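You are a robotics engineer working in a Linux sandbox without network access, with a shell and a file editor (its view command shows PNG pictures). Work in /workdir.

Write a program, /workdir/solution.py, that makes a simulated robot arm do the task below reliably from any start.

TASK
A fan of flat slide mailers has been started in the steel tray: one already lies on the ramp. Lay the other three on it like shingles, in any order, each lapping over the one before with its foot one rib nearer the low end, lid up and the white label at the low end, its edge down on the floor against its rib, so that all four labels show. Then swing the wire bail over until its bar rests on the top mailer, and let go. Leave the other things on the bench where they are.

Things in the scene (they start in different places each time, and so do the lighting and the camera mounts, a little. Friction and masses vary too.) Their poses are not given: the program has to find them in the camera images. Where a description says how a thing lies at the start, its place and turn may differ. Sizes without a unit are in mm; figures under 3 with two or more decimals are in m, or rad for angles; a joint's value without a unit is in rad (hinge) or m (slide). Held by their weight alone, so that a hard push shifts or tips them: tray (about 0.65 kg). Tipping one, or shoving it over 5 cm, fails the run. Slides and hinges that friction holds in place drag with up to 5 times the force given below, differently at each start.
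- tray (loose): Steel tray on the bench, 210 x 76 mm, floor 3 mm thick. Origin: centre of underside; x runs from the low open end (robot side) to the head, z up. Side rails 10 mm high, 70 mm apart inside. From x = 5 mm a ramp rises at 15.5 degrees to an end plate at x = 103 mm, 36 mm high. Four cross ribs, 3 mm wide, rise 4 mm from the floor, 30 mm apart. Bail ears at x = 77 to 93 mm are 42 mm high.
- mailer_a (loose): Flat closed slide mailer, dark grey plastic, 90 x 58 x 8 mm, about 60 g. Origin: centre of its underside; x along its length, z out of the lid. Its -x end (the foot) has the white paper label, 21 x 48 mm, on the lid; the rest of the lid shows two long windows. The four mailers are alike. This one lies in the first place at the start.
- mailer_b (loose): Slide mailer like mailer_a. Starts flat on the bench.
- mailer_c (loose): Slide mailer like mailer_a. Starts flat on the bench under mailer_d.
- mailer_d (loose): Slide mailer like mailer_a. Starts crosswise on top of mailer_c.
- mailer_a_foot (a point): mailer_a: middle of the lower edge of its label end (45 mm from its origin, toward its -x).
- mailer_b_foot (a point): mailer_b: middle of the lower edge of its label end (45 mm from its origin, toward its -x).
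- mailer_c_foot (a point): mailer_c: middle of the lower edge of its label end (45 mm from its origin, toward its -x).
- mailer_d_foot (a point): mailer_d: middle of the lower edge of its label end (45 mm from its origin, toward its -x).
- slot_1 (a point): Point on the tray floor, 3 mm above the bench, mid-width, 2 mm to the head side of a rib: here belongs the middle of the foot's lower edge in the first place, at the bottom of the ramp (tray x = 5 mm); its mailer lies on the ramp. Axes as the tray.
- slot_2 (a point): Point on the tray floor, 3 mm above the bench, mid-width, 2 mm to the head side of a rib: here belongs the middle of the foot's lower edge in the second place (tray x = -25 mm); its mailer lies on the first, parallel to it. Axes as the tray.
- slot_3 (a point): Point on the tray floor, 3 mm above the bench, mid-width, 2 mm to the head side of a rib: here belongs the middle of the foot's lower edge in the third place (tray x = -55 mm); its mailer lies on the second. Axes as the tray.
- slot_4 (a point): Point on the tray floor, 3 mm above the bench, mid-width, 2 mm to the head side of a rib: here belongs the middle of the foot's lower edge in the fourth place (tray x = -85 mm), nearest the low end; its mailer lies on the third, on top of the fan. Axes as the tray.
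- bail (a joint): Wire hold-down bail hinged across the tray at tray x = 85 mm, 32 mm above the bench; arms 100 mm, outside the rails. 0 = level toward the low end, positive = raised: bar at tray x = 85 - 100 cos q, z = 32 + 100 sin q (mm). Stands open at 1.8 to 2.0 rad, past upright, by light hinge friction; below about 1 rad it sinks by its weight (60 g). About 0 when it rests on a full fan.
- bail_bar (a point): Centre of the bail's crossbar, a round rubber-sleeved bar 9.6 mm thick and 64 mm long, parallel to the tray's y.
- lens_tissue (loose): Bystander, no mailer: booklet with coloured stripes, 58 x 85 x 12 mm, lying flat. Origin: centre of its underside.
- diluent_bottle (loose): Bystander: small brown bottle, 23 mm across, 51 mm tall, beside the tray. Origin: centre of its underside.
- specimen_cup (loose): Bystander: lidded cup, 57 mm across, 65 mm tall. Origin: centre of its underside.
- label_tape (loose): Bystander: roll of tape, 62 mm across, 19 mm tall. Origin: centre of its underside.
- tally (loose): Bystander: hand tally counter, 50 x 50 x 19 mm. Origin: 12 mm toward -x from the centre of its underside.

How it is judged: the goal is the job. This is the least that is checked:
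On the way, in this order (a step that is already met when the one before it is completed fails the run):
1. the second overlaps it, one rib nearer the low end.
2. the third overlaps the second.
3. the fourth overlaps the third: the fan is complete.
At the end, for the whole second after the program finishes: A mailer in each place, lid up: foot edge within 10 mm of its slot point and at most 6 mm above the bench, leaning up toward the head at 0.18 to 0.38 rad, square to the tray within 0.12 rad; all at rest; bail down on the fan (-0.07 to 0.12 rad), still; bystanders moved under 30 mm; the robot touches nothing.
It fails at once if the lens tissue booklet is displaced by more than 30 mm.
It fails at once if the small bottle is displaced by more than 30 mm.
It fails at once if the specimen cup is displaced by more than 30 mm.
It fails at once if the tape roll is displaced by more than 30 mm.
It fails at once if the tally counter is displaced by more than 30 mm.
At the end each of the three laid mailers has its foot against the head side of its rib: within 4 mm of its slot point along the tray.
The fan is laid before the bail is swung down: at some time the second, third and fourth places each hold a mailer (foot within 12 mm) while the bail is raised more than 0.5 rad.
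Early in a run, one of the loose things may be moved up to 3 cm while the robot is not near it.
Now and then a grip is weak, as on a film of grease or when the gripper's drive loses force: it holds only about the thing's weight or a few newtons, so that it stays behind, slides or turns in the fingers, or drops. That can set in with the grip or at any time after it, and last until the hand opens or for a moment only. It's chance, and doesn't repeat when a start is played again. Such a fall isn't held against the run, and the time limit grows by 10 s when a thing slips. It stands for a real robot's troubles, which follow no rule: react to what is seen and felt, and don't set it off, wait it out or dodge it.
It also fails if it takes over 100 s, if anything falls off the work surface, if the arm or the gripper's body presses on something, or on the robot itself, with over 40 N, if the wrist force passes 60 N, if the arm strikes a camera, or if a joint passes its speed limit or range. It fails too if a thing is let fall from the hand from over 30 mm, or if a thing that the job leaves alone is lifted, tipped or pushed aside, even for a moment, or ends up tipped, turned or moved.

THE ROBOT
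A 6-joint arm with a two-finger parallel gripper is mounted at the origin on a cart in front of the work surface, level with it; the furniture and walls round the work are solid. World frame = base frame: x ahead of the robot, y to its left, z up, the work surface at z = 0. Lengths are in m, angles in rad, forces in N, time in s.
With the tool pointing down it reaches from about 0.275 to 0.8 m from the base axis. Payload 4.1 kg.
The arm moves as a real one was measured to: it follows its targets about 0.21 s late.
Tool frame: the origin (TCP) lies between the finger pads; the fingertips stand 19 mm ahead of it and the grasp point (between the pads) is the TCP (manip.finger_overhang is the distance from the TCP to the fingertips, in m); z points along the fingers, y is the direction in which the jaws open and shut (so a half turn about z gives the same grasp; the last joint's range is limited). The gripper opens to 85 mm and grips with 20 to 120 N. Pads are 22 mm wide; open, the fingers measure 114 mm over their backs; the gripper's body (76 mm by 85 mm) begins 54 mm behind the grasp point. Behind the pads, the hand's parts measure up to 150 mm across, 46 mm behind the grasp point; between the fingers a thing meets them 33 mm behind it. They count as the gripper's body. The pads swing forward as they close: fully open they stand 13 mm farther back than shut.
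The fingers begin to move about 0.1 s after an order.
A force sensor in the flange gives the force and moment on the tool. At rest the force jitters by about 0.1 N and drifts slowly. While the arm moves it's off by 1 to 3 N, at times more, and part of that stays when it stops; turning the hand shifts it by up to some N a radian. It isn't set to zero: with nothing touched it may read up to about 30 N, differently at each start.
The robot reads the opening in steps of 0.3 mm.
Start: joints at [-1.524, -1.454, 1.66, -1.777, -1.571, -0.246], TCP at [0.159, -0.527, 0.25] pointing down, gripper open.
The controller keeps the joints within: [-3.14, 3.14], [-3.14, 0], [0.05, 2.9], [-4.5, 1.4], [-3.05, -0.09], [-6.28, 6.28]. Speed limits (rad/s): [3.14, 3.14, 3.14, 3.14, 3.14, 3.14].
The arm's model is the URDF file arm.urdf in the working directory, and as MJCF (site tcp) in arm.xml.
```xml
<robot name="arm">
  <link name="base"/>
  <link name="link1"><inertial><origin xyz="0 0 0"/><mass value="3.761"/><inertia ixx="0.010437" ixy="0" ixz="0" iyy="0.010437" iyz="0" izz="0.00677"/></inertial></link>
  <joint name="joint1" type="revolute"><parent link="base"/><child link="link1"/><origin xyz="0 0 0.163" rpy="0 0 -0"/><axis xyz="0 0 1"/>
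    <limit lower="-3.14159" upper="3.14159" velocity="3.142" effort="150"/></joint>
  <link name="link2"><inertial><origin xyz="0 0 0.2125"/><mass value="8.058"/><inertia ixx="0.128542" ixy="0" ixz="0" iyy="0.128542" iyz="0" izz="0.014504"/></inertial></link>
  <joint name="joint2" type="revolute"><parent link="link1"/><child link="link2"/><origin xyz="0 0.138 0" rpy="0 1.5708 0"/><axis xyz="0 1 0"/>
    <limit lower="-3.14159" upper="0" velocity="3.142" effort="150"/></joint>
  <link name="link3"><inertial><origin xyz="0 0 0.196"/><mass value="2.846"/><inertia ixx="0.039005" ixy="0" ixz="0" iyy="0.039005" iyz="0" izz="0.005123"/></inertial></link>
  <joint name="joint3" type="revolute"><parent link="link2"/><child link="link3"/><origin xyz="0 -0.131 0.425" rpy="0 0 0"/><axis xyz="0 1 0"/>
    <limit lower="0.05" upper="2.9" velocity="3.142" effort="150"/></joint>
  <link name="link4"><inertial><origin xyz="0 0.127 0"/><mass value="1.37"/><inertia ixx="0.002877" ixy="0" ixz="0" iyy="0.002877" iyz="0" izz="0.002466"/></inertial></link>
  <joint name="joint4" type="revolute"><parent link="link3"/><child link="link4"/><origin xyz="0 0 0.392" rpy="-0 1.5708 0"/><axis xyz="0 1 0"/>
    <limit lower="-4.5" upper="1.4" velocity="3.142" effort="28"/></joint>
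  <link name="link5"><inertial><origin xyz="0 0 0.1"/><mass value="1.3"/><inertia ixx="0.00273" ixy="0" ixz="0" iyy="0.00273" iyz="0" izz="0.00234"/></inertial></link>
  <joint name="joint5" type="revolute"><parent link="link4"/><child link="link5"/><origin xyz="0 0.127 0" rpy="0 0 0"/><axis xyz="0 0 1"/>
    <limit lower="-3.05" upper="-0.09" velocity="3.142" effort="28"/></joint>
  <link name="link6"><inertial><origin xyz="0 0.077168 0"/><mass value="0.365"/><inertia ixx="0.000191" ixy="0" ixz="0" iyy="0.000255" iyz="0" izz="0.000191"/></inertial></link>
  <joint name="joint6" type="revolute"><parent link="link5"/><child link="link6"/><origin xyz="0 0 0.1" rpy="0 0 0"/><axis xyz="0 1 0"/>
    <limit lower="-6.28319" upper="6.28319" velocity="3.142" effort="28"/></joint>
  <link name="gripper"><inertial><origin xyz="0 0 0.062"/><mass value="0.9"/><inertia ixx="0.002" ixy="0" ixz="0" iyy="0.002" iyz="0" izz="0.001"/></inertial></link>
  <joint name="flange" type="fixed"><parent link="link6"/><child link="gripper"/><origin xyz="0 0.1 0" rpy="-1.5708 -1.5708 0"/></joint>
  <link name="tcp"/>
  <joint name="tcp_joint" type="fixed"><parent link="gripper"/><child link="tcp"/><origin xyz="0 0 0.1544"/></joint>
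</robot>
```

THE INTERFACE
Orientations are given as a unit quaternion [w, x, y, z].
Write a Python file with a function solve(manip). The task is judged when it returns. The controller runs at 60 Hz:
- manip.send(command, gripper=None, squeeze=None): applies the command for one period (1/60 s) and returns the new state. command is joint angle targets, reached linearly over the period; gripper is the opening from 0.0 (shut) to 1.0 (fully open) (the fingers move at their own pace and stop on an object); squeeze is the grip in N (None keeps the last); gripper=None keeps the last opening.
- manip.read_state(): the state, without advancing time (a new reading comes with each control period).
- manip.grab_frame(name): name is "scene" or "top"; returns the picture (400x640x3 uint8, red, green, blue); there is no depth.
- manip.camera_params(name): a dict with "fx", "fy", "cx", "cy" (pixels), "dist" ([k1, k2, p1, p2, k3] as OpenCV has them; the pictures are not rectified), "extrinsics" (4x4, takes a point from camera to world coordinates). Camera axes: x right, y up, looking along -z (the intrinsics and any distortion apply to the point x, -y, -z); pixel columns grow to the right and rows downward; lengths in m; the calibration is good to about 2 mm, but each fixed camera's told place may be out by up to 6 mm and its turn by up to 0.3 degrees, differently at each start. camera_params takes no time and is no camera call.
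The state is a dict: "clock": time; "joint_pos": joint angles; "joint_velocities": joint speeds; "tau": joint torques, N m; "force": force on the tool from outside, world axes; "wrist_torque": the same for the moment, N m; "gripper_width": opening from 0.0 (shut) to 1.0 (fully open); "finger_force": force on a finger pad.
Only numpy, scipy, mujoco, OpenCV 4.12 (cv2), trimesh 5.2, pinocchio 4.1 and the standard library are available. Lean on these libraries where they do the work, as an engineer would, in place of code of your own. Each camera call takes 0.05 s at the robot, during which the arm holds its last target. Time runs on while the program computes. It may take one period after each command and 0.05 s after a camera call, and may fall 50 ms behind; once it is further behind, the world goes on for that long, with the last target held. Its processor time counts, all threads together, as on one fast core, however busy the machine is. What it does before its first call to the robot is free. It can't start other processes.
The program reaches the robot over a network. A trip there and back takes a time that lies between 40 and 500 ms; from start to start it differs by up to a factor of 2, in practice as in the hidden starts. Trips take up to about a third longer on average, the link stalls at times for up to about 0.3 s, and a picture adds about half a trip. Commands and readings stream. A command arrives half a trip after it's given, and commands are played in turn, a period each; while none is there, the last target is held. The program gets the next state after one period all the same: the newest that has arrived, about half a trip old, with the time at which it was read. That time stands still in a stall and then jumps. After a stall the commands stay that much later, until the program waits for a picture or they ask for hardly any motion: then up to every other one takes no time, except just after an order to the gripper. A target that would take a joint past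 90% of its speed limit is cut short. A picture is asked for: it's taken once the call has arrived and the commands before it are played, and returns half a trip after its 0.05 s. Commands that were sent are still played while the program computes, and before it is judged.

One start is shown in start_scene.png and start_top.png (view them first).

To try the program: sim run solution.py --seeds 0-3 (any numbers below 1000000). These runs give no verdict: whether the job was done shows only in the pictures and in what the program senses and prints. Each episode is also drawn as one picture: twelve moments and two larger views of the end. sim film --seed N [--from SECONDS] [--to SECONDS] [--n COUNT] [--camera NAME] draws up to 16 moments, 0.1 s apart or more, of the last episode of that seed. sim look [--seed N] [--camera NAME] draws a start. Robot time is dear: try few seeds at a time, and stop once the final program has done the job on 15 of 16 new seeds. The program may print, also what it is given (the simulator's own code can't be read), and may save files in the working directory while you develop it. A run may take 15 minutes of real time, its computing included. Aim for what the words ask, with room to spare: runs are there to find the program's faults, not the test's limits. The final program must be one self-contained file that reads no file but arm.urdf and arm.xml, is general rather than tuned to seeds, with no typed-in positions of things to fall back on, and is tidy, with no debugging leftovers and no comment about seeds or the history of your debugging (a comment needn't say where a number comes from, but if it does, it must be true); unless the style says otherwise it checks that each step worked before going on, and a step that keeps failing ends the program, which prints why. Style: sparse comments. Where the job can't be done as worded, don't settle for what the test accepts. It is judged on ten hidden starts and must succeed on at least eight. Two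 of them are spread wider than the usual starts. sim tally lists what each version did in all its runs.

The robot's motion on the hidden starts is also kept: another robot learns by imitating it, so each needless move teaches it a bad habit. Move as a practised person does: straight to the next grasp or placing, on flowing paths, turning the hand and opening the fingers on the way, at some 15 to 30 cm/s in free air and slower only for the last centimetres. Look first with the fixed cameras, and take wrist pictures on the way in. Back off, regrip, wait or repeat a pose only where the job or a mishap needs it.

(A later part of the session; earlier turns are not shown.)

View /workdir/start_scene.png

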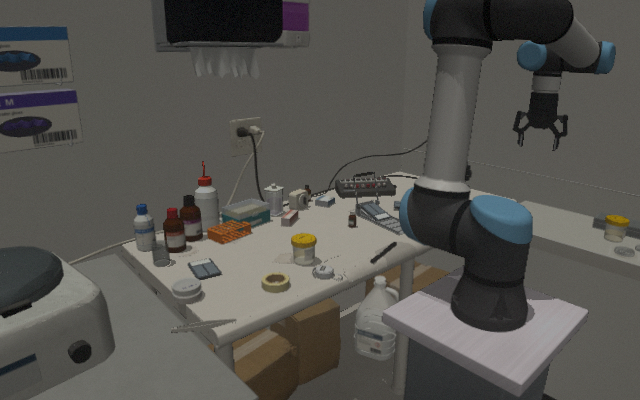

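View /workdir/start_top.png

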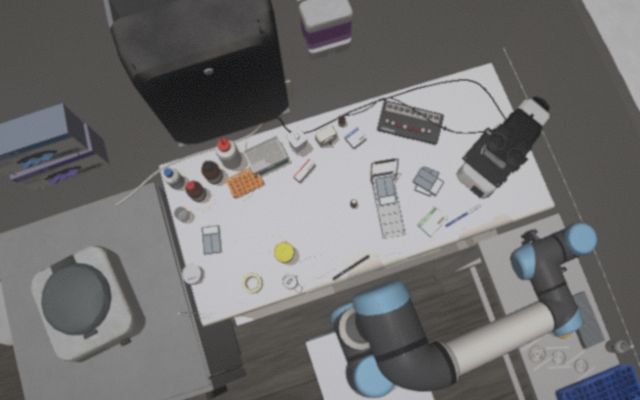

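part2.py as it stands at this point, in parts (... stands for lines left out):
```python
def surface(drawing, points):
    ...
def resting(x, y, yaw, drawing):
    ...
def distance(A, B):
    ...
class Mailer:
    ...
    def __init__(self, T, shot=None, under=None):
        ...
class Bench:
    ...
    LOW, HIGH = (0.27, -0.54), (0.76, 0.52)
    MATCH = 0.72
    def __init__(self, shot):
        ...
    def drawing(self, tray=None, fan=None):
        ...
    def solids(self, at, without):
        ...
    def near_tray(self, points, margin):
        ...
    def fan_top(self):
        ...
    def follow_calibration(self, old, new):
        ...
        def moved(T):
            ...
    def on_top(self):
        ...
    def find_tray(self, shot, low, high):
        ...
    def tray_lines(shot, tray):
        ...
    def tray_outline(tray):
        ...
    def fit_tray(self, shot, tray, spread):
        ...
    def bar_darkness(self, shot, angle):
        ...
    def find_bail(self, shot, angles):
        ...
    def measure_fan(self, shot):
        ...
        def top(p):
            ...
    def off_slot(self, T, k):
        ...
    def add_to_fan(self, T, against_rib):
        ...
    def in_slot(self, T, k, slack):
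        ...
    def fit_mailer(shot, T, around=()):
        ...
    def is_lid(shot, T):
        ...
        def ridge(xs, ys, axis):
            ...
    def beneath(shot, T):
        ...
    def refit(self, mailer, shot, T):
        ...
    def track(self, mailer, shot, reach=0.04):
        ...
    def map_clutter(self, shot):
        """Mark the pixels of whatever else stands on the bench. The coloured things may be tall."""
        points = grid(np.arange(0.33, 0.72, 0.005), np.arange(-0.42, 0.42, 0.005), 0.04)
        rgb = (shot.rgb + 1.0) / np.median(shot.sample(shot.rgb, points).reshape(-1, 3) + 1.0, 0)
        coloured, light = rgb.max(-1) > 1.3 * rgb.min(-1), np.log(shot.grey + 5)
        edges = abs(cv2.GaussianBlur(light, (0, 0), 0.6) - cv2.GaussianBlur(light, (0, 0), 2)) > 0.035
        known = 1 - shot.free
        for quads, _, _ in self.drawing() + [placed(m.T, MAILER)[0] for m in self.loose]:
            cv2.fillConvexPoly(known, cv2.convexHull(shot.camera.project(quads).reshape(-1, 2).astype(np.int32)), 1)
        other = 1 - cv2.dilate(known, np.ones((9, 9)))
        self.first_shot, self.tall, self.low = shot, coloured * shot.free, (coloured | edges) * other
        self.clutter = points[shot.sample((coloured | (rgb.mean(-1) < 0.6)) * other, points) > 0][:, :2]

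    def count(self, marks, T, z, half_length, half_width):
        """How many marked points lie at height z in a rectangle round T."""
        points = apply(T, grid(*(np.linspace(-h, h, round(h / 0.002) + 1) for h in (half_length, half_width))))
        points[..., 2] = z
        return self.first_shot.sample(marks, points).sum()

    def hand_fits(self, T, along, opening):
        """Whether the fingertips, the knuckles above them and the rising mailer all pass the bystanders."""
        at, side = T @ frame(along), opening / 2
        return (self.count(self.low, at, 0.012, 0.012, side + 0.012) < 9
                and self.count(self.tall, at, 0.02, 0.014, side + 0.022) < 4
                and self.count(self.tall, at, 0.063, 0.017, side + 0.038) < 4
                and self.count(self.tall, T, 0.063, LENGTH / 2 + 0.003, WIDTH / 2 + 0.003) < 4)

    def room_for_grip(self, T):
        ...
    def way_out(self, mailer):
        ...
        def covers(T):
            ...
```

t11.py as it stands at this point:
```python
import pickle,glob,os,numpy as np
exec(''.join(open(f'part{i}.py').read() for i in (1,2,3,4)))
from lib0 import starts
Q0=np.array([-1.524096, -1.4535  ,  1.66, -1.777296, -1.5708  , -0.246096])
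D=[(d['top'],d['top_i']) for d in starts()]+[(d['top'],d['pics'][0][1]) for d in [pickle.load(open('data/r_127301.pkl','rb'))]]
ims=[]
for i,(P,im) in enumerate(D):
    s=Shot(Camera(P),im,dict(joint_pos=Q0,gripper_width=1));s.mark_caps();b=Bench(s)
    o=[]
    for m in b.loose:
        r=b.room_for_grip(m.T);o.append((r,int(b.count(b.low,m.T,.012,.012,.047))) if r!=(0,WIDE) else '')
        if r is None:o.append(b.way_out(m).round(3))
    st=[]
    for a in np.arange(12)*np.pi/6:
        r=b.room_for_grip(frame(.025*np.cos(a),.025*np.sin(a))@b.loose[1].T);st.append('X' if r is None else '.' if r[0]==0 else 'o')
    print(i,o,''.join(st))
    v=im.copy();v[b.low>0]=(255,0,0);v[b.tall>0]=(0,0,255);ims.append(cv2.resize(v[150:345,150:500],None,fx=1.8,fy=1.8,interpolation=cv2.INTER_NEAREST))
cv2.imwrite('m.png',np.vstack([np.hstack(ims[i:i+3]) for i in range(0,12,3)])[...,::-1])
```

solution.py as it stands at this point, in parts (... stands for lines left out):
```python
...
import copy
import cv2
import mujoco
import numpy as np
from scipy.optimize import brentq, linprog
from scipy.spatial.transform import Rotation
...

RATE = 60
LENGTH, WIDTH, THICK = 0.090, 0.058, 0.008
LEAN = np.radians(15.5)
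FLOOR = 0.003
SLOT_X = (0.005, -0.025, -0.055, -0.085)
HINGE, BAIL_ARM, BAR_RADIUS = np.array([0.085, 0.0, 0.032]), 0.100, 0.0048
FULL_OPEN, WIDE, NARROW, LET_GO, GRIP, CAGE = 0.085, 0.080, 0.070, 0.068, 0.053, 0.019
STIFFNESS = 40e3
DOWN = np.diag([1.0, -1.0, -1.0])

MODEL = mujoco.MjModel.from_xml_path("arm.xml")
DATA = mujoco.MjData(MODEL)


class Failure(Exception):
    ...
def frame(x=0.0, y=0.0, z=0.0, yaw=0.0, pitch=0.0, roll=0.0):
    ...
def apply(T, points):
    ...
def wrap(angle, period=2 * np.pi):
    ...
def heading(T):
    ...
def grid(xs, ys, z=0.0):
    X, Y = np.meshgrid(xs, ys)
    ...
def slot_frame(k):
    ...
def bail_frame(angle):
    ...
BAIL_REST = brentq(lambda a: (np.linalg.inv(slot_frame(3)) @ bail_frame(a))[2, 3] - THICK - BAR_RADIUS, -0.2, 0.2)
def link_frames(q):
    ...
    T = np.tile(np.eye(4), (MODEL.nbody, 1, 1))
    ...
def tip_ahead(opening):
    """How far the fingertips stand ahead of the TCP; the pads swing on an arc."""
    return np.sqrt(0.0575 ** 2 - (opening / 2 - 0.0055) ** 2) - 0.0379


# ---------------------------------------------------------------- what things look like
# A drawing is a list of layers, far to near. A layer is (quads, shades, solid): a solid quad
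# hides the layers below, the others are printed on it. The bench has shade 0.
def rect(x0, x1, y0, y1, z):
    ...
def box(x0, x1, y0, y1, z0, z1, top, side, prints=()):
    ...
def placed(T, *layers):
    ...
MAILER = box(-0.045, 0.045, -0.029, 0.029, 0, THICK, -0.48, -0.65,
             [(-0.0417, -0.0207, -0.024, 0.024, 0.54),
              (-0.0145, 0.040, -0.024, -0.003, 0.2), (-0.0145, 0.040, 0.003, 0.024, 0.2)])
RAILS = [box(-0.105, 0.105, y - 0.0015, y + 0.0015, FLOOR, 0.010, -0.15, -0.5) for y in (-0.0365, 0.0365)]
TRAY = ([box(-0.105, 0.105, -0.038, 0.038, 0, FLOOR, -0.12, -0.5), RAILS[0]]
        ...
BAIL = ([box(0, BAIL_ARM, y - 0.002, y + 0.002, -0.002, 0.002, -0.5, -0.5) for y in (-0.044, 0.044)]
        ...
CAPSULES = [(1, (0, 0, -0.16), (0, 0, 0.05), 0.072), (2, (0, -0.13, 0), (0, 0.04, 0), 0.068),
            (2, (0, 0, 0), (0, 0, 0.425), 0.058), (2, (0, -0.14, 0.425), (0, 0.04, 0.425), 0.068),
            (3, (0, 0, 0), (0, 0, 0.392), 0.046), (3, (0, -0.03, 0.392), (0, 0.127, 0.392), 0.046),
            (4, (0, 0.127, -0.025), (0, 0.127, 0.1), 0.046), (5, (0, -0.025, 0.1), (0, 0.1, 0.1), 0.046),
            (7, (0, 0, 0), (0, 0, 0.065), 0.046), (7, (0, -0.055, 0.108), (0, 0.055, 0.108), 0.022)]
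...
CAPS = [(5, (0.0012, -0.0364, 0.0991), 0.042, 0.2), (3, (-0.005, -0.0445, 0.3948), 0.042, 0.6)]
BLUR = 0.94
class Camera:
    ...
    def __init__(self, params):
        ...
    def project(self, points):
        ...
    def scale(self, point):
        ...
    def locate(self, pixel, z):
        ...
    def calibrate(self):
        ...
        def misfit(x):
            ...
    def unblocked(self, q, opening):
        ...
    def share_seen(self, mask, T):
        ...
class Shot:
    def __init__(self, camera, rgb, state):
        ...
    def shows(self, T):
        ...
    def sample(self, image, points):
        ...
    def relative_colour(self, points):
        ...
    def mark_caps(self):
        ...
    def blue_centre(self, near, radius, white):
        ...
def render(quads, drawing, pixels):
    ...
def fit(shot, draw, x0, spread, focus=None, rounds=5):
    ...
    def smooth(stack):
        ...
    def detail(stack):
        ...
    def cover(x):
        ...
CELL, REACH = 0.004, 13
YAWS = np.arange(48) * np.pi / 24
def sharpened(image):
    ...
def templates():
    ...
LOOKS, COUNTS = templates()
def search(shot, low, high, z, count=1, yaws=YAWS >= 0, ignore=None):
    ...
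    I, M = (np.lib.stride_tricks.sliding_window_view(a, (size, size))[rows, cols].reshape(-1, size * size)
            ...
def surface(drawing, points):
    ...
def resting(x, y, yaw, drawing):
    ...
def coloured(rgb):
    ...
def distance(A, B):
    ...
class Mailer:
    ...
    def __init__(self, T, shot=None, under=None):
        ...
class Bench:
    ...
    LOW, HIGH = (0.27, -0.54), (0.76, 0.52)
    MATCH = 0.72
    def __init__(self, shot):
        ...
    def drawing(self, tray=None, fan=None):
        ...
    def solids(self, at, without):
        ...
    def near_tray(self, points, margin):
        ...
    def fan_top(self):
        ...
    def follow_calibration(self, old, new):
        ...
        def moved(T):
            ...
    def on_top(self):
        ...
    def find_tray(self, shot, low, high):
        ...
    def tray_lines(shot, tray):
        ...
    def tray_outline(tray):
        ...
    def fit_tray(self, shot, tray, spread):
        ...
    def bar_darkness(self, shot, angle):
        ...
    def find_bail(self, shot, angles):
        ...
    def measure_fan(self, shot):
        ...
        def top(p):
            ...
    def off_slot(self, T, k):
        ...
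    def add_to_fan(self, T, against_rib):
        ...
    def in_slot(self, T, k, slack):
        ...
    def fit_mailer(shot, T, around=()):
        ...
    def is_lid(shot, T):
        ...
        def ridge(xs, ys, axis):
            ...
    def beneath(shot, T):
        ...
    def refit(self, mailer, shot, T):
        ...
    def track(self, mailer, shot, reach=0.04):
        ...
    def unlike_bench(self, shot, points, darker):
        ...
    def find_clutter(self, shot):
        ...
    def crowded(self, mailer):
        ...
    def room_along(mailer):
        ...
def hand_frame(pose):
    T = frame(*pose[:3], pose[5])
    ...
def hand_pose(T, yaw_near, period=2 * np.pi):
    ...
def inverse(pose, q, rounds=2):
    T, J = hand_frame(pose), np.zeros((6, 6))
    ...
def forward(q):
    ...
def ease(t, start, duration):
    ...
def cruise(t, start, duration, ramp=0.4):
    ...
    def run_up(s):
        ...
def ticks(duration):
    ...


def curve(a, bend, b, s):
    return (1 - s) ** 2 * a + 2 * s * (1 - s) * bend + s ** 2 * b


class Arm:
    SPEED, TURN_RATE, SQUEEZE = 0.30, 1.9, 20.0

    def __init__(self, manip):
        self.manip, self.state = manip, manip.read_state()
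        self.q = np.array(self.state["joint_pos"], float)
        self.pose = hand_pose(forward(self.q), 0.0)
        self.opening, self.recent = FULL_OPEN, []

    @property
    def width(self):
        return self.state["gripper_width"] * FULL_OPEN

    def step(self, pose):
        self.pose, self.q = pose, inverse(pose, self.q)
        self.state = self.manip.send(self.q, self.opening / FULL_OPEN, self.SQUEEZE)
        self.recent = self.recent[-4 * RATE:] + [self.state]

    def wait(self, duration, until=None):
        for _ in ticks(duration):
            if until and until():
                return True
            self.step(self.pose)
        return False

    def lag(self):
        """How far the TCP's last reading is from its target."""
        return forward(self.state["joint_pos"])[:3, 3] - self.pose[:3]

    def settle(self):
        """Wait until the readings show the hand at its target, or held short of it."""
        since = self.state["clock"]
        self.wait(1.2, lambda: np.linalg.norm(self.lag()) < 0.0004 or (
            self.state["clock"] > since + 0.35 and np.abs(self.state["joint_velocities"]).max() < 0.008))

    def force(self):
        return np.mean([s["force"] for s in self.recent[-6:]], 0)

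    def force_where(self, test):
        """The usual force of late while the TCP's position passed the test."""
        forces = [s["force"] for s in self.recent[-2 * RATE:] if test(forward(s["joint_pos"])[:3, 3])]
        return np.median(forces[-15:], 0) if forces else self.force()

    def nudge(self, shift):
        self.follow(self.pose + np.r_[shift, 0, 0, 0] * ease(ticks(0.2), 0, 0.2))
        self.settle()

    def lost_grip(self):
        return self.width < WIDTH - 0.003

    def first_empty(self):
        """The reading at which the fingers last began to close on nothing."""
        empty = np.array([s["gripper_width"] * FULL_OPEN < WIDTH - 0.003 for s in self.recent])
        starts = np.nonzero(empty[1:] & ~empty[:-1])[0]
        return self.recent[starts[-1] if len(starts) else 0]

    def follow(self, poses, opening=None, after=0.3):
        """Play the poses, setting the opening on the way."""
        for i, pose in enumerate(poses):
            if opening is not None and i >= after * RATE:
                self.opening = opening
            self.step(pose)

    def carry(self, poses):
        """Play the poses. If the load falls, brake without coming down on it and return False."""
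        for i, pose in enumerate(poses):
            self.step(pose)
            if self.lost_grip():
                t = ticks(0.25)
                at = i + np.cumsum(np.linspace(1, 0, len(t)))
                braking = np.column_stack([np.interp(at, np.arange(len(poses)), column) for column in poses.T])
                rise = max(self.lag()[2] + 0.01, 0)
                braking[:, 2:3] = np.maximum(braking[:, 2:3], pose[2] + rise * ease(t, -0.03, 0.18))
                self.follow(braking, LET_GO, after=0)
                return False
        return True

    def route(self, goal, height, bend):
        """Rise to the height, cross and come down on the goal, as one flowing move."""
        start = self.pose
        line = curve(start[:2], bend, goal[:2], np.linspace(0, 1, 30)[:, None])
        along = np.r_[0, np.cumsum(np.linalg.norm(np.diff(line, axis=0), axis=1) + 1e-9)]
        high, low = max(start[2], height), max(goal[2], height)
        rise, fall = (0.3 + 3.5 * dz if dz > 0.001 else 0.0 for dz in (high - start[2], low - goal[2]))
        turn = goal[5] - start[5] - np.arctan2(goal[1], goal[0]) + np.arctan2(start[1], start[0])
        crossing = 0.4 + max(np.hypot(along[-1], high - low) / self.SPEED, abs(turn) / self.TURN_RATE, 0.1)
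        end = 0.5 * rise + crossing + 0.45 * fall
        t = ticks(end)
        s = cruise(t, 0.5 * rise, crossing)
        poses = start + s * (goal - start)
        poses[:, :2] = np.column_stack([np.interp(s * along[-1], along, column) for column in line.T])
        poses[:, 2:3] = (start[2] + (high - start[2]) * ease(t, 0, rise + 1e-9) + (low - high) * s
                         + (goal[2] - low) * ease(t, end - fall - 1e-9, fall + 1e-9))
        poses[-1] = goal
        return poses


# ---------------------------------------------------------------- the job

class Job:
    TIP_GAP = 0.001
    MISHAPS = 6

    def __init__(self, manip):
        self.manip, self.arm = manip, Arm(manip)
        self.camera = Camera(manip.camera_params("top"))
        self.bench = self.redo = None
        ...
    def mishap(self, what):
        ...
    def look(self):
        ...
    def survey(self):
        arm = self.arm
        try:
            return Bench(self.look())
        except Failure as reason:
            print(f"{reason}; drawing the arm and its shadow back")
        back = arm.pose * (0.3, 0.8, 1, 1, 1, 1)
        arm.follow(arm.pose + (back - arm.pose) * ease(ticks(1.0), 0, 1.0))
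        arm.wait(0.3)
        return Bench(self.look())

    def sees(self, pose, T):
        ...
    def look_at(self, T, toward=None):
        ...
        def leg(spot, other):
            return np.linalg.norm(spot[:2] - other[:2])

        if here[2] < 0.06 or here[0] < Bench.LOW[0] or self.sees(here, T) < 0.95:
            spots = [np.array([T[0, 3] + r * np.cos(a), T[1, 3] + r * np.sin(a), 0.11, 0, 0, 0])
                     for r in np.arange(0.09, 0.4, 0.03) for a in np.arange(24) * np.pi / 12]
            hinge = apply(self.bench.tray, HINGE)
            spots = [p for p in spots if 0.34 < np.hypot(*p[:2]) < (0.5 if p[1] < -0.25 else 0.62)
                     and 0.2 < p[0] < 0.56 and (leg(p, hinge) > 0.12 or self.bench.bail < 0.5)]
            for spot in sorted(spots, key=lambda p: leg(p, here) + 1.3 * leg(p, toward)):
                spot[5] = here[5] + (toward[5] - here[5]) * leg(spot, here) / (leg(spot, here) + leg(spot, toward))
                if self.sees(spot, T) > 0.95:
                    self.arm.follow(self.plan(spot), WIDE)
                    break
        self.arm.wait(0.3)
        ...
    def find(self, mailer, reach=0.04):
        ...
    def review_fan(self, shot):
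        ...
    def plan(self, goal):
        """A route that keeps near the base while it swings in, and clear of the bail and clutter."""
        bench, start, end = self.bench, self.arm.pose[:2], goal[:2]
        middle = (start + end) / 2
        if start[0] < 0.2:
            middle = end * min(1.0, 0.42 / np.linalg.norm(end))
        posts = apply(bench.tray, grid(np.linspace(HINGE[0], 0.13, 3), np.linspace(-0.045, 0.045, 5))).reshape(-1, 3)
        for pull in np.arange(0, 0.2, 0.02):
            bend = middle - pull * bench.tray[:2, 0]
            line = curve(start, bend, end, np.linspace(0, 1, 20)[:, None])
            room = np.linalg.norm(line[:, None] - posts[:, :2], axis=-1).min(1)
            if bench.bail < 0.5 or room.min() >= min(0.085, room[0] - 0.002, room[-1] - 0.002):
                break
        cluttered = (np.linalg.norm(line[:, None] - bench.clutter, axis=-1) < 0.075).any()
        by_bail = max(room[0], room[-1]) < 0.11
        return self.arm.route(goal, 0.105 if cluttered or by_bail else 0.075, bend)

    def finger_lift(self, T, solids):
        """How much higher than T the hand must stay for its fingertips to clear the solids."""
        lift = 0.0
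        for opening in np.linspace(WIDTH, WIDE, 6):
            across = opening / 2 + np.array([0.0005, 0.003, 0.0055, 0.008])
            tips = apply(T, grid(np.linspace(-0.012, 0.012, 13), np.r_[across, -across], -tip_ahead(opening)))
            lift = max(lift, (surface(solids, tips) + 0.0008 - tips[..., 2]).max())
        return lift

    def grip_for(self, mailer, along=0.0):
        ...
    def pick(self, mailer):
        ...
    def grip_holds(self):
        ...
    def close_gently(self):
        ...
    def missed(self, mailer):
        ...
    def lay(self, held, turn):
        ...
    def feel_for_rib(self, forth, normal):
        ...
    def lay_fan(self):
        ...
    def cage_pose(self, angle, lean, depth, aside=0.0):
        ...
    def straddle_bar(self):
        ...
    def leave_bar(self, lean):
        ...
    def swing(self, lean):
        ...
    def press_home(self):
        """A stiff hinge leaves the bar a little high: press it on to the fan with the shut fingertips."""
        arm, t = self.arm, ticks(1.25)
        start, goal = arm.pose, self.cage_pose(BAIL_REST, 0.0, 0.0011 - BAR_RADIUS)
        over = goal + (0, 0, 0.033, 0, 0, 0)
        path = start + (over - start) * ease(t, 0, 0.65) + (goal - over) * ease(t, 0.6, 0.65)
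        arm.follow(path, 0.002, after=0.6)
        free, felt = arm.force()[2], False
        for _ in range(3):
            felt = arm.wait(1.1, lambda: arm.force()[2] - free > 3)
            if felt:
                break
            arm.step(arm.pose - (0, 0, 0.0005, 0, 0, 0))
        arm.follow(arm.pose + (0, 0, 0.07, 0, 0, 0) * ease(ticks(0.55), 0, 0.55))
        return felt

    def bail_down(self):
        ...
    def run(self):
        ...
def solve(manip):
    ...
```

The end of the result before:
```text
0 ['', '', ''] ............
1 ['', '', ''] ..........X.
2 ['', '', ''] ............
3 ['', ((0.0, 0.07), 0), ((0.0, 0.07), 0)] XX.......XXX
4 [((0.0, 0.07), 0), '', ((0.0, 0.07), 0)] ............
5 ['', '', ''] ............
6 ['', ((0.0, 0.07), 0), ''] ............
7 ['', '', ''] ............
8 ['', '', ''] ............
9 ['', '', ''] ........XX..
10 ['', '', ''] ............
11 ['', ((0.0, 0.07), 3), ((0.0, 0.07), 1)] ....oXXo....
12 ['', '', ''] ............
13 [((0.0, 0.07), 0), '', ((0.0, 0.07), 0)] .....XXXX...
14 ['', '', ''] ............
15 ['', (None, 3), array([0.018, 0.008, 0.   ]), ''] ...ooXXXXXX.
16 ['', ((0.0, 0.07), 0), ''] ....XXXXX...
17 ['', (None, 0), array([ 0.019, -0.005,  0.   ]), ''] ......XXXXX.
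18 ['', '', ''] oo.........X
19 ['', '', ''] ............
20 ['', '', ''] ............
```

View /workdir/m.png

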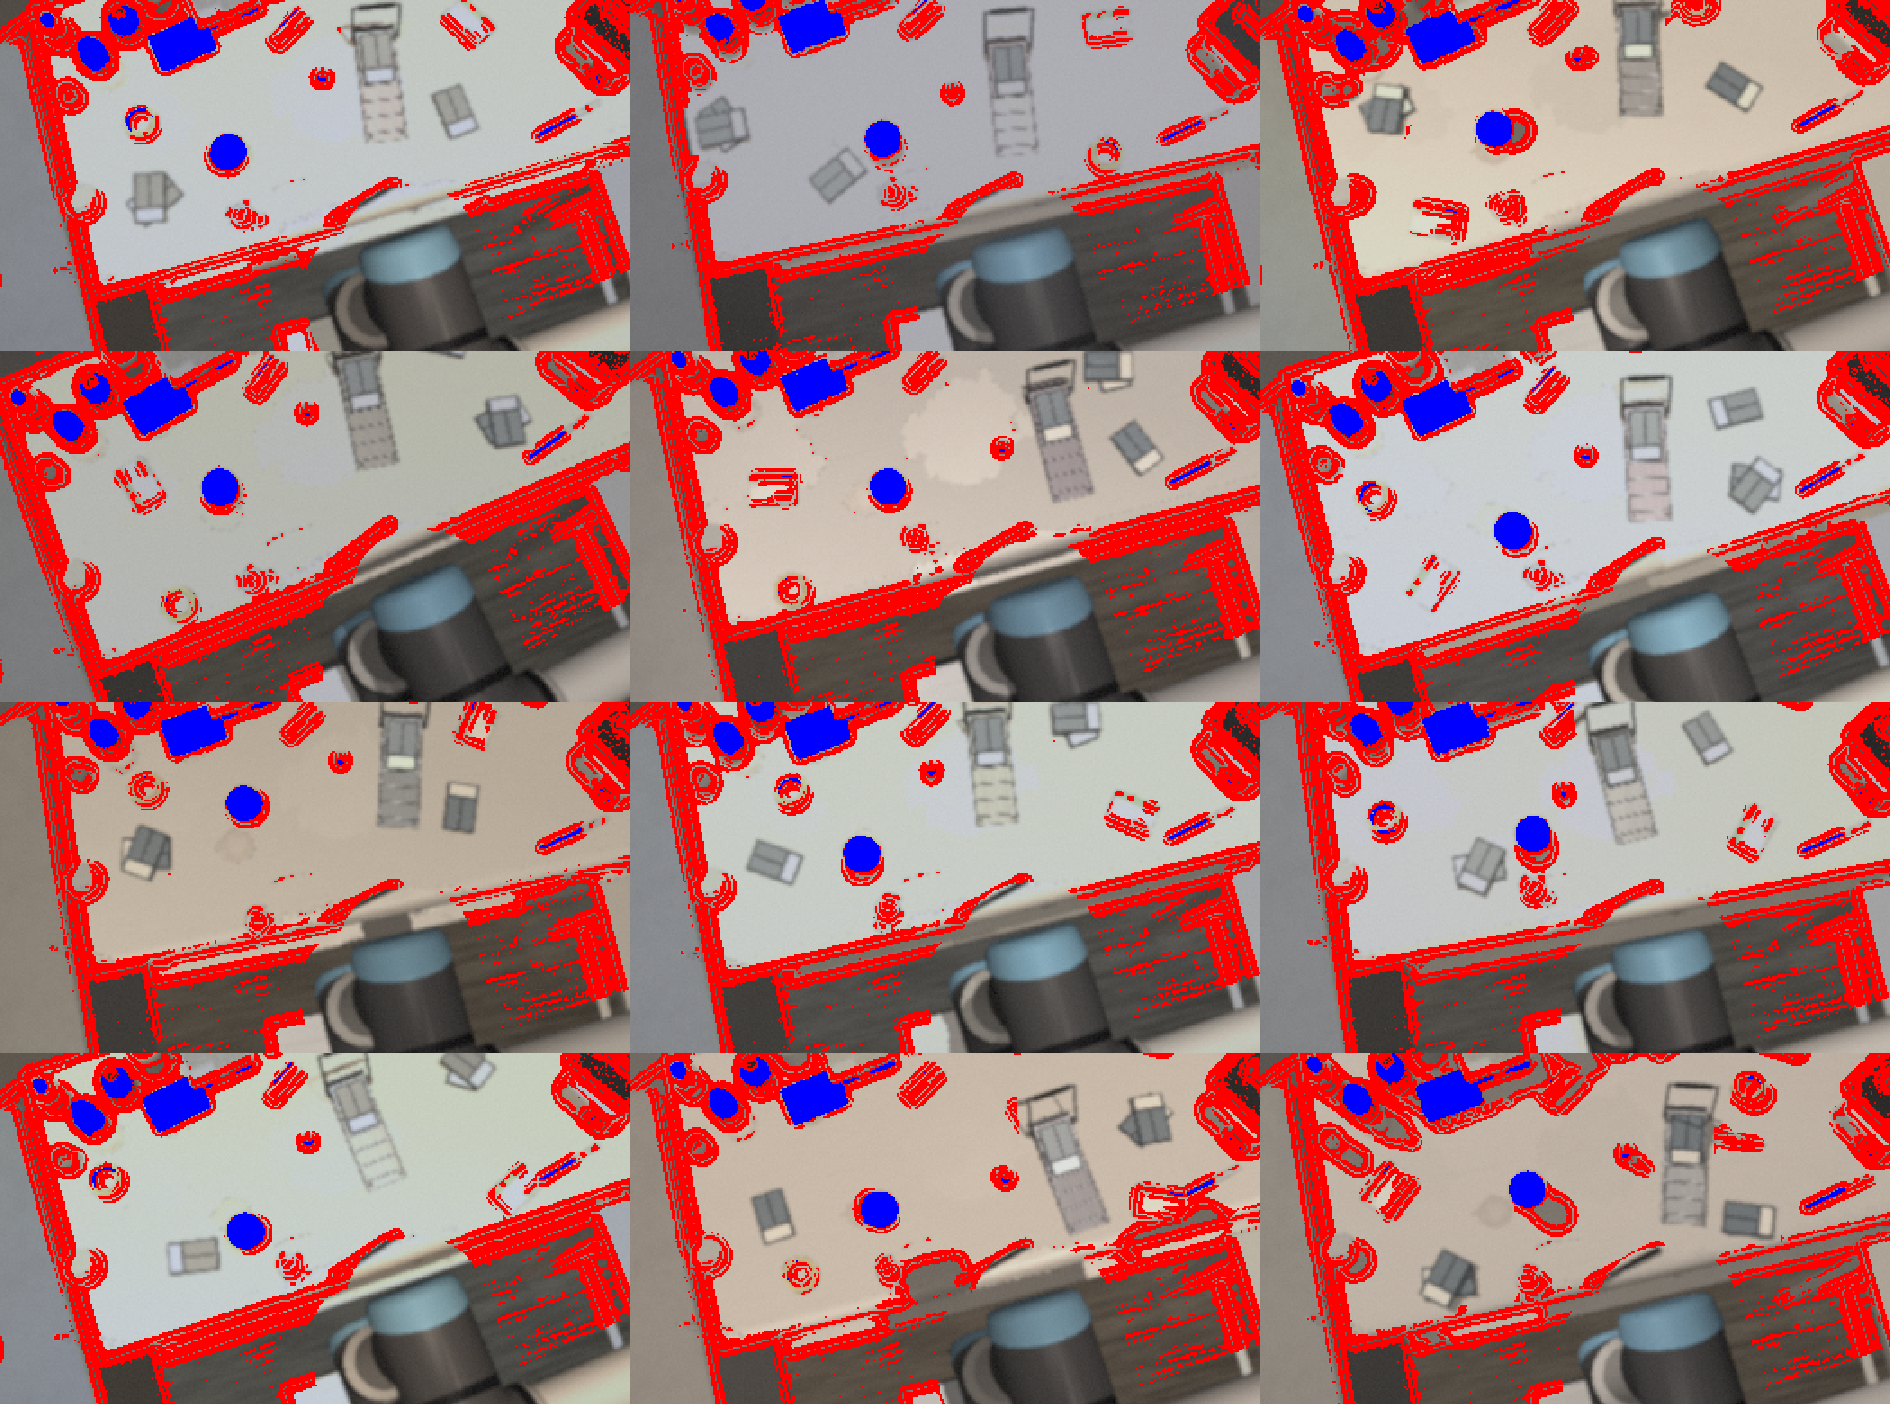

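```bash
cd /workdir && python3 - <<'E'
p=open('part2.py').read()
p=p.replace("edges = abs(cv2.GaussianBlur(light, (0, 0), 0.6) - cv2.GaussianBlur(light, (0, 0), 2)) > 0.035","edges = cv2.GaussianBlur(light, (0, 0), 2) - cv2.GaussianBlur(light, (0, 0), 0.6) > 0.03")
p=p.replace('''        self.first_shot, self.tall, self.low = shot, coloured * shot.free, (coloured | edges) * other
''','''        self.first_shot, self.low = shot, (coloured | edges) * other
        self.tall = cv2.morphologyEx(coloured * shot.free, cv2.MORPH_OPEN, np.ones((7, 7)))
''')
p=p.replace('''                and self.count(self.tall, at, 0.02, 0.014, side + 0.022) < 4
''','')
p=p.replace("The coloured things may be tall.","A broad patch of colour is the cup's high lid.")
open('part2.py','w').write(p)
p=open('t11.py').read()
p=p.replace("v=im.copy();","v=im.copy();[cv2.polylines(v,[s.camera.project(apply(m.T,rect(-.012,.012,-.047,.047,.01))).round().astype(np.int32)],True,(0,255,0)) for m in b.loose];").replace("np.hstack(ims[i:i+3]) for i in range(0,12,3)","np.hstack([ims[j] for j in r]) for r in((3,9,11),(13,15,16),(17,18,1))")
open('t11.py','w').write(p)
E
OMP_NUM_THREADS=1 python3 t11.py
```

View /workdir/m.png

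```text
0 ['', '', ''] ............
1 ['', '', ''] ..........X.
2 ['', '', ''] ............
3 ['', '', ''] ..........XX
4 [((0.0, 0.07), 0), '', ((0.0, 0.07), 0)] ............
5 ['', '', ''] ............
6 ['', ((0.0, 0.07), 0), ''] ............
7 ['', '', ''] ............
8 ['', '', ''] ............
9 ['', '', ''] ........XX..
10 ['', '', ''] ............
11 ['', ((0.0, 0.07), 0), ''] .....ooo....
12 ['', '', ''] ............
13 [((0.0, 0.07), 0), '', ((0.0, 0.07), 0)] ............
14 ['', '', ''] ............
15 ['', '', ''] ......ooo...
16 ['', '', ''] .....XXX....
17 ['', '', ''] ............
18 ['', '', ''] o..........X
19 ['', '', ''] ............
20 ['', '', ''] ............
```

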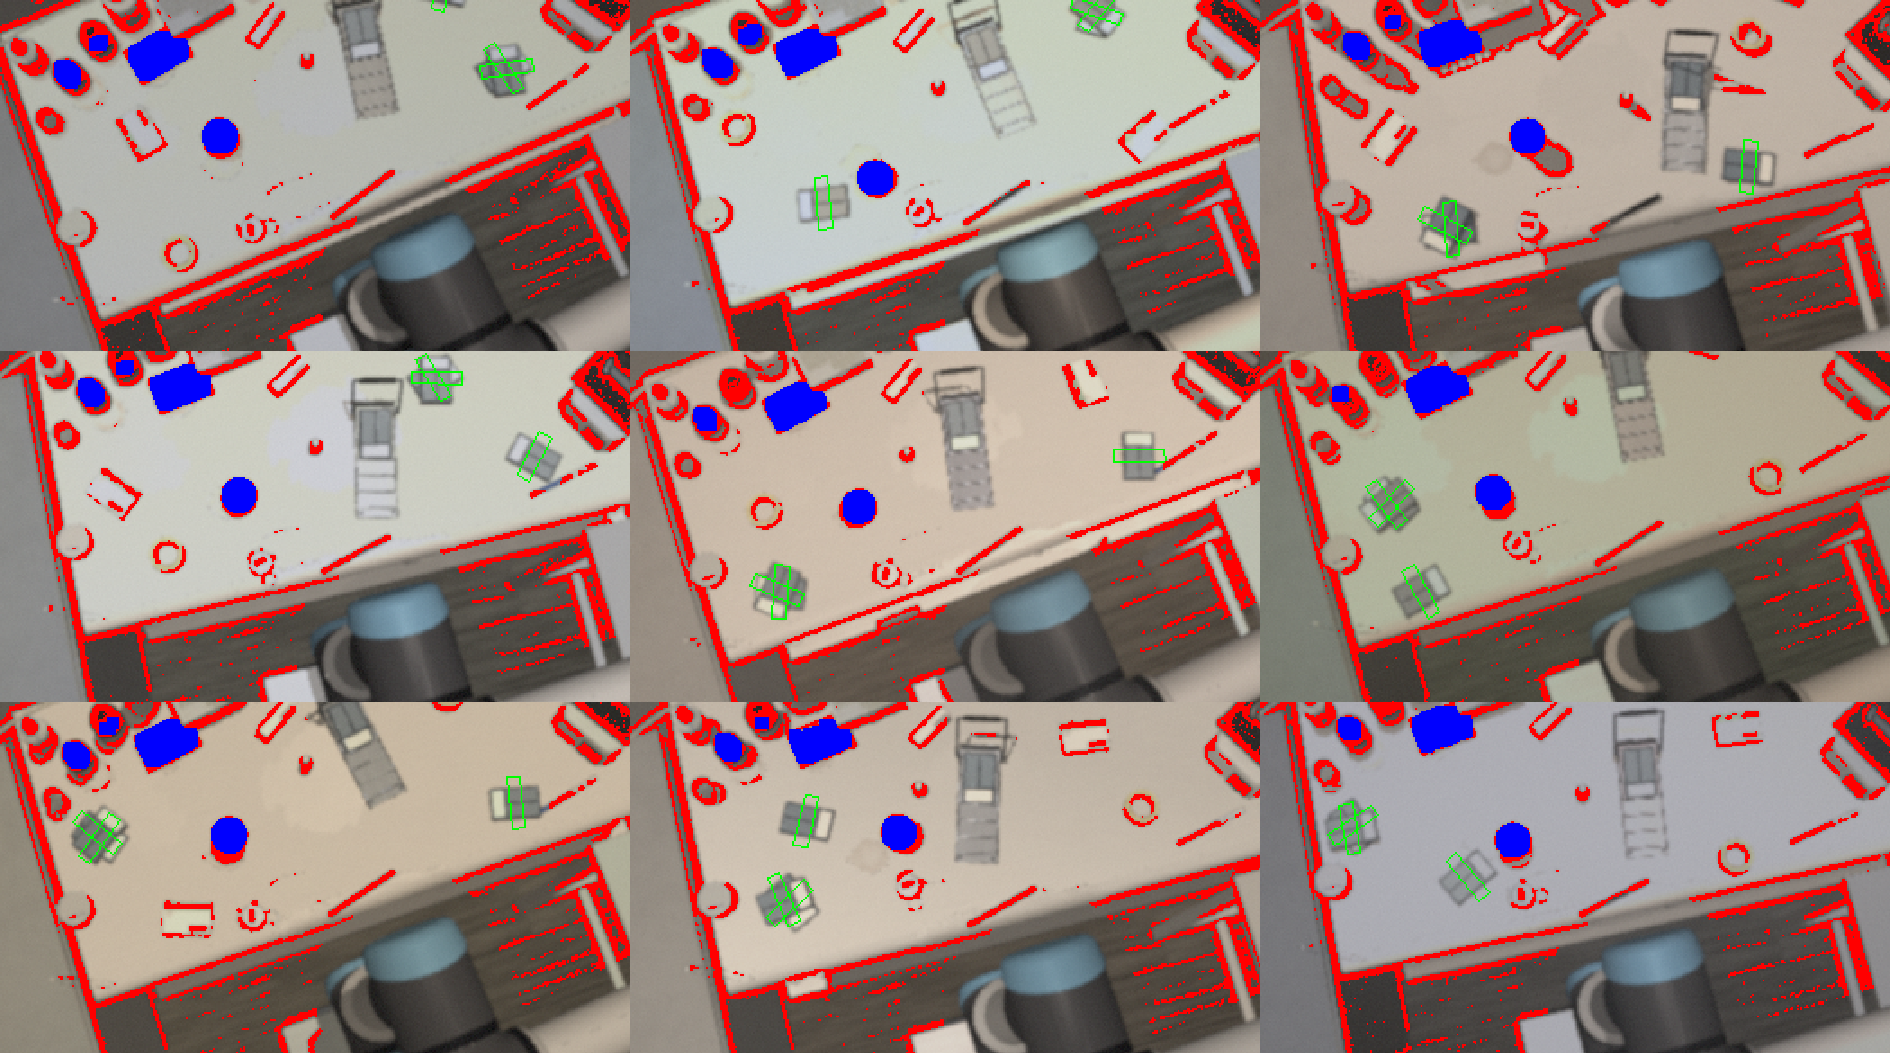

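```bash
cd /workdir && python3 - <<'E'
p=open('part2.py').read()
p=p[:p.index('    def hand_fits')]+'''    def lift_needed(self, mailer, T, along, opening):
        """How much higher than usual the hand must take a mailer at T; infinite if a bystander is in the way."""
        at, lift = T @ frame(along), 0.0
        if (self.count(self.low, at, 0.012, 0.012, opening / 2 + 0.012) > 8
                or self.count(self.tall, at, CUP_HEIGHT, 0.017, opening / 2 + 0.038) > 3
                or self.count(self.tall, T, CUP_HEIGHT, LENGTH / 2 + 0.003, WIDTH / 2 + 0.003) > 3):
            return np.inf
        solids = self.solids(at, mailer)
        for gap in np.linspace(WIDTH, opening, 6):
            across = gap / 2 + np.array([0.0005, 0.003, 0.0055, 0.008])
            tips = apply(at, grid(np.linspace(-0.012, 0.012, 13), np.r_[across, -across], GRIP_HEIGHT - tip_ahead(gap)))
            lift = max(lift, (surface(solids, tips) + 0.0008 - tips[..., 2]).max())
        return lift

    def room_for_grip(self, mailer):
        """Where along a mailer and how much higher to take it, and how wide to open. None if it is boxed in."""
        T = mailer.T
        if not self.near_tray(T[:3, 3], 0.09) and self.lift_needed(mailer, T, 0.0, WIDE + 0.02) == 0:
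            return 0.0, 0.0, WIDE
        grips = [(along, self.lift_needed(mailer, T, along, NARROW), NARROW) for along in (0.0, -0.008, 0.018, 0.036)]
        return min((g for g in grips if g[1] < 0.0045), key=lambda g: 0.1 * abs(g[0]) + g[1], default=None)

    def way_out(self, mailer):
        """The shortest slide over free bench that leaves room to take a level mailer."""
        def covers(T):
            return self.count(self.low, T, 0.012, LENGTH / 2 + 0.002, WIDTH / 2 + 0.002)

        others = [m.T for m in self.loose if m not in (mailer, mailer.under)]
        for length in np.arange(0.02, 0.081, 0.01) if mailer.T[2, 2] > 0.9999 else ():
            for angle in heading(mailer.T) + np.arange(8) * np.pi / 4:
                way = np.array([np.cos(angle), np.sin(angle), 0])
                half, short, end = (frame(*d * way) @ mailer.T for d in (length / 2, length - 0.008, length))
                if (max(covers(half), covers(end)) < covers(mailer.T) + 9
                        and not self.near_tray(apply(end, MAILER[0][0]), 0.005).any()
                        and all(distance(end, T) > min(0.108, distance(mailer.T, T)) for T in others)
                        and all(self.lift_needed(mailer, T, 0.0, NARROW) == 0 for T in (short, end))):
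                    return length * way
        raise Failure("a mailer lies where the fingers can't get at it")


'''
open('part2.py','w').write(p)
p=open('part1.py').read()
p=p.replace("STIFFNESS = 40e3\n","CUP_HEIGHT, STIFFNESS = 0.063, 40e3\n")
p=p.replace('''** 2) - 0.0379

''','''** 2) - 0.0379


GRIP_HEIGHT = tip_ahead(WIDTH) + 0.001

''')
open('part1.py','w').write(p)
p=open('part4.py').read()
p=p.replace("    TIP_GAP = 0.001\n","")
old=p[p.index('    def finger_lift'):p.index('        arm.wait(0.3)\n        if mailer.fallen and not')]
p=p.replace(old,'''    def nearest_pose(self, T, turn=0.0):
        """The hand pose at T, give or take half turns, that is nearest and leaves the wrist room to turn on."""
        poses = [hand_pose(T, heading(T) + n * np.pi, np.pi) for n in range(-3, 4)]
        poses = [p for p in poses if max(abs(p[5] + 0.3), abs(p[5] + turn + 0.3)) < 4.8]
        return min(poses, key=lambda p: abs(p[5] - self.arm.pose[5]))

    def grip_for(self, mailer, along=0.0, lift=0.0):
        """The hand pose that takes a mailer by its long sides, and the turn from there to the tray."""
        turn = wrap(heading(self.bench.tray) - heading(mailer.T))
        return self.nearest_pose(mailer.T @ frame(along, 0, GRIP_HEIGHT + lift), turn), turn

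    def slide_clear(self, mailer):
        """Draw a boxed-in mailer out with the shut fingertips on its lid."""
        arm, shift = self.arm, self.bench.way_out(mailer)
        self.mishap("no room for the fingers; sliding the mailer clear")
        over = self.nearest_pose(mailer.T @ frame(0, 0, THICK + tip_ahead(SHUT) + 0.0005, np.pi / 2))
        arm.follow(self.plan(over), SHUT, after=0.5)
        arm.settle()
        if arm.touch_down(0.003):
            arm.follow(arm.pose + np.r_[shift, 0, 0, 0] * ease(ticks(0.8), 0, 0.8))
            arm.wait(0.15)
            mailer.T = frame(*shift) @ mailer.T
        mailer.shot, self.redo = None, mailer

    def pick(self, mailer):
        """Close on a mailer, checking the fan meanwhile. Returns its frame in the hand and the turn."""
        arm, bench = self.arm, self.bench
        room = bench.room_for_grip(mailer)
        if room is None:
            return self.slide_clear(mailer)
        along, lift, opening = room
        pose, turn = self.grip_for(mailer, along, lift)
        arm.follow(self.plan(pose), opening)
''')
p=p.replace("arm.follow(path, 0.002, after=0.6)","arm.follow(path, SHUT, after=0.6)")
p=p.replace('''            if bench.bail < 0.5 or room.min() >= min(0.085, room[0] - 0.002, room[-1] - 0.002):
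''','''            between = np.linalg.norm(line[:, None] - (start, end), axis=-1).min(1) > 0.04
            if bench.bail < 0.5 or (room[between] > np.clip(min(room[0], room[-1]) - 0.002, 0.055, 0.085)).all():
''')
open('part4.py','w').write(p)
p=open('part1.py').read()
p=p.replace("GRIP, CAGE = 0.085, 0.080, 0.070, 0.068, 0.053, 0.019","GRIP, CAGE, SHUT = 0.085, 0.080, 0.070, 0.068, 0.053, 0.019, 0.002")
open('part1.py','w').write(p)
p=open('part3.py').read()
p=p.replace('''    def lost_grip(self):''','''    def touch_down(self, depth):
        free = self.force()[2]
        for _ in ticks(depth / self.CREEP):
            self.step(self.pose - (0, 0, self.CREEP / RATE, 0, 0, 0))
            if self.state["force"][2] - free > 2:
                return True
        return False

    def lost_grip(self):''').replace("SPEED, TURN_RATE, SQUEEZE = 0.30, 1.9, 20.0","SPEED, CREEP, TURN_RATE, SQUEEZE = 0.30, 0.0025, 1.9, 20.0")
open('part3.py','w').write(p)
p=open('t11.py').read()
p=p.replace("b.room_for_grip(m.T)","b.room_for_grip(m)").replace("r!=(0,WIDE)","r!=(0,0,WIDE)")
p=p.replace("r=b.room_for_grip(frame(.025*np.cos(a),.025*np.sin(a))@b.loose[1].T);","m=b.loose[1];T=m.T;m.T=frame(.025*np.cos(a),.025*np.sin(a))@T;r=b.room_for_grip(m);w=r or tryw(b,m);m.T=T;").replace("'X' if r is None","w if r is None").replace("ims=[]","""ims=[]
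def tryw(b,m):
    try:return '%d'%round(100*np.linalg.norm(b.way_out(m)))
    except Failure:return 'F'""")
open('t11.py','w').write(p)
E
cat part[1-4].py > solution.py; OMP_NUM_THREADS=1 python3 t11.py; cat part[1-4].py wrap.py > dev.py; sim run dev.py --seeds 106
```

```text
0 ['', '', ''] ............
1 ['', '', ''] ..........2.
2 ['', '', ''] ............
3 ['', '', ''] ..........22
4 [((0.0, 0.0, 0.07), 0), '', ((0.0, 0.0, 0.07), 0)] ............
5 ['', '', ''] ............
6 ['', ((0.0, 0.0, 0.07), 0), ''] ............
7 ['', '', ''] ............
8 ['', '', ''] ............
9 ['', '', ''] ........22..
10 ['', '', ''] ............
11 ['', ((0.0, 0.0, 0.07), 0), ''] .....ooo....
12 ['', '', ''] ............
13 [((0.0, 0.0, 0.07), 0), '', ((0.0, 0.0, 0.07), 0)] ............
14 ['', '', ''] ............
15 ['', '', ''] ......ooo...
16 ['', '', ''] .....222....
17 ['', '', ''] ............
18 ['', '', ''] o..........2
19 ['', '', ''] ............
20 ['', '', ''] ............
seed 106: ran (35.81 s, 0.75 s of it while the program computed)
  peaks (forces smoothed over 0.04 s; joint_speed as a share of its limit): {'wrist_N': 10.96, 'joint_speed': 0.63}
  printed:
      [find 0.2-2.7]
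      [pick 2.7-5.0]
      [lay 5.0-8.8]
    no room for the fingers; sliding the mailer clear
      [pick 8.8-13.1]
      [find 13.1-14.9]
    place 2: foot -1.4 mm along, +1.7 mm across, turned -0.01 rad
      [pick 14.9-16.7]
      [lay 16.7-20.4]
    place 3: foot +0.2 mm along, +1.1 mm across, turned -0.01 rad
      [pick 20.4-22.6]
      [lay 22.6-26.8]
    place 4: foot -0.2 mm along, +1.7 mm across, turned -0.01 rad
      [swing 29.0-31.2]
      [press_home 31.2-33.5]
    The fan is laid and the bail is down.
    log 106859
seed 106 drawn, picture: /workdir/pics/film_68_106.png
1 run
```

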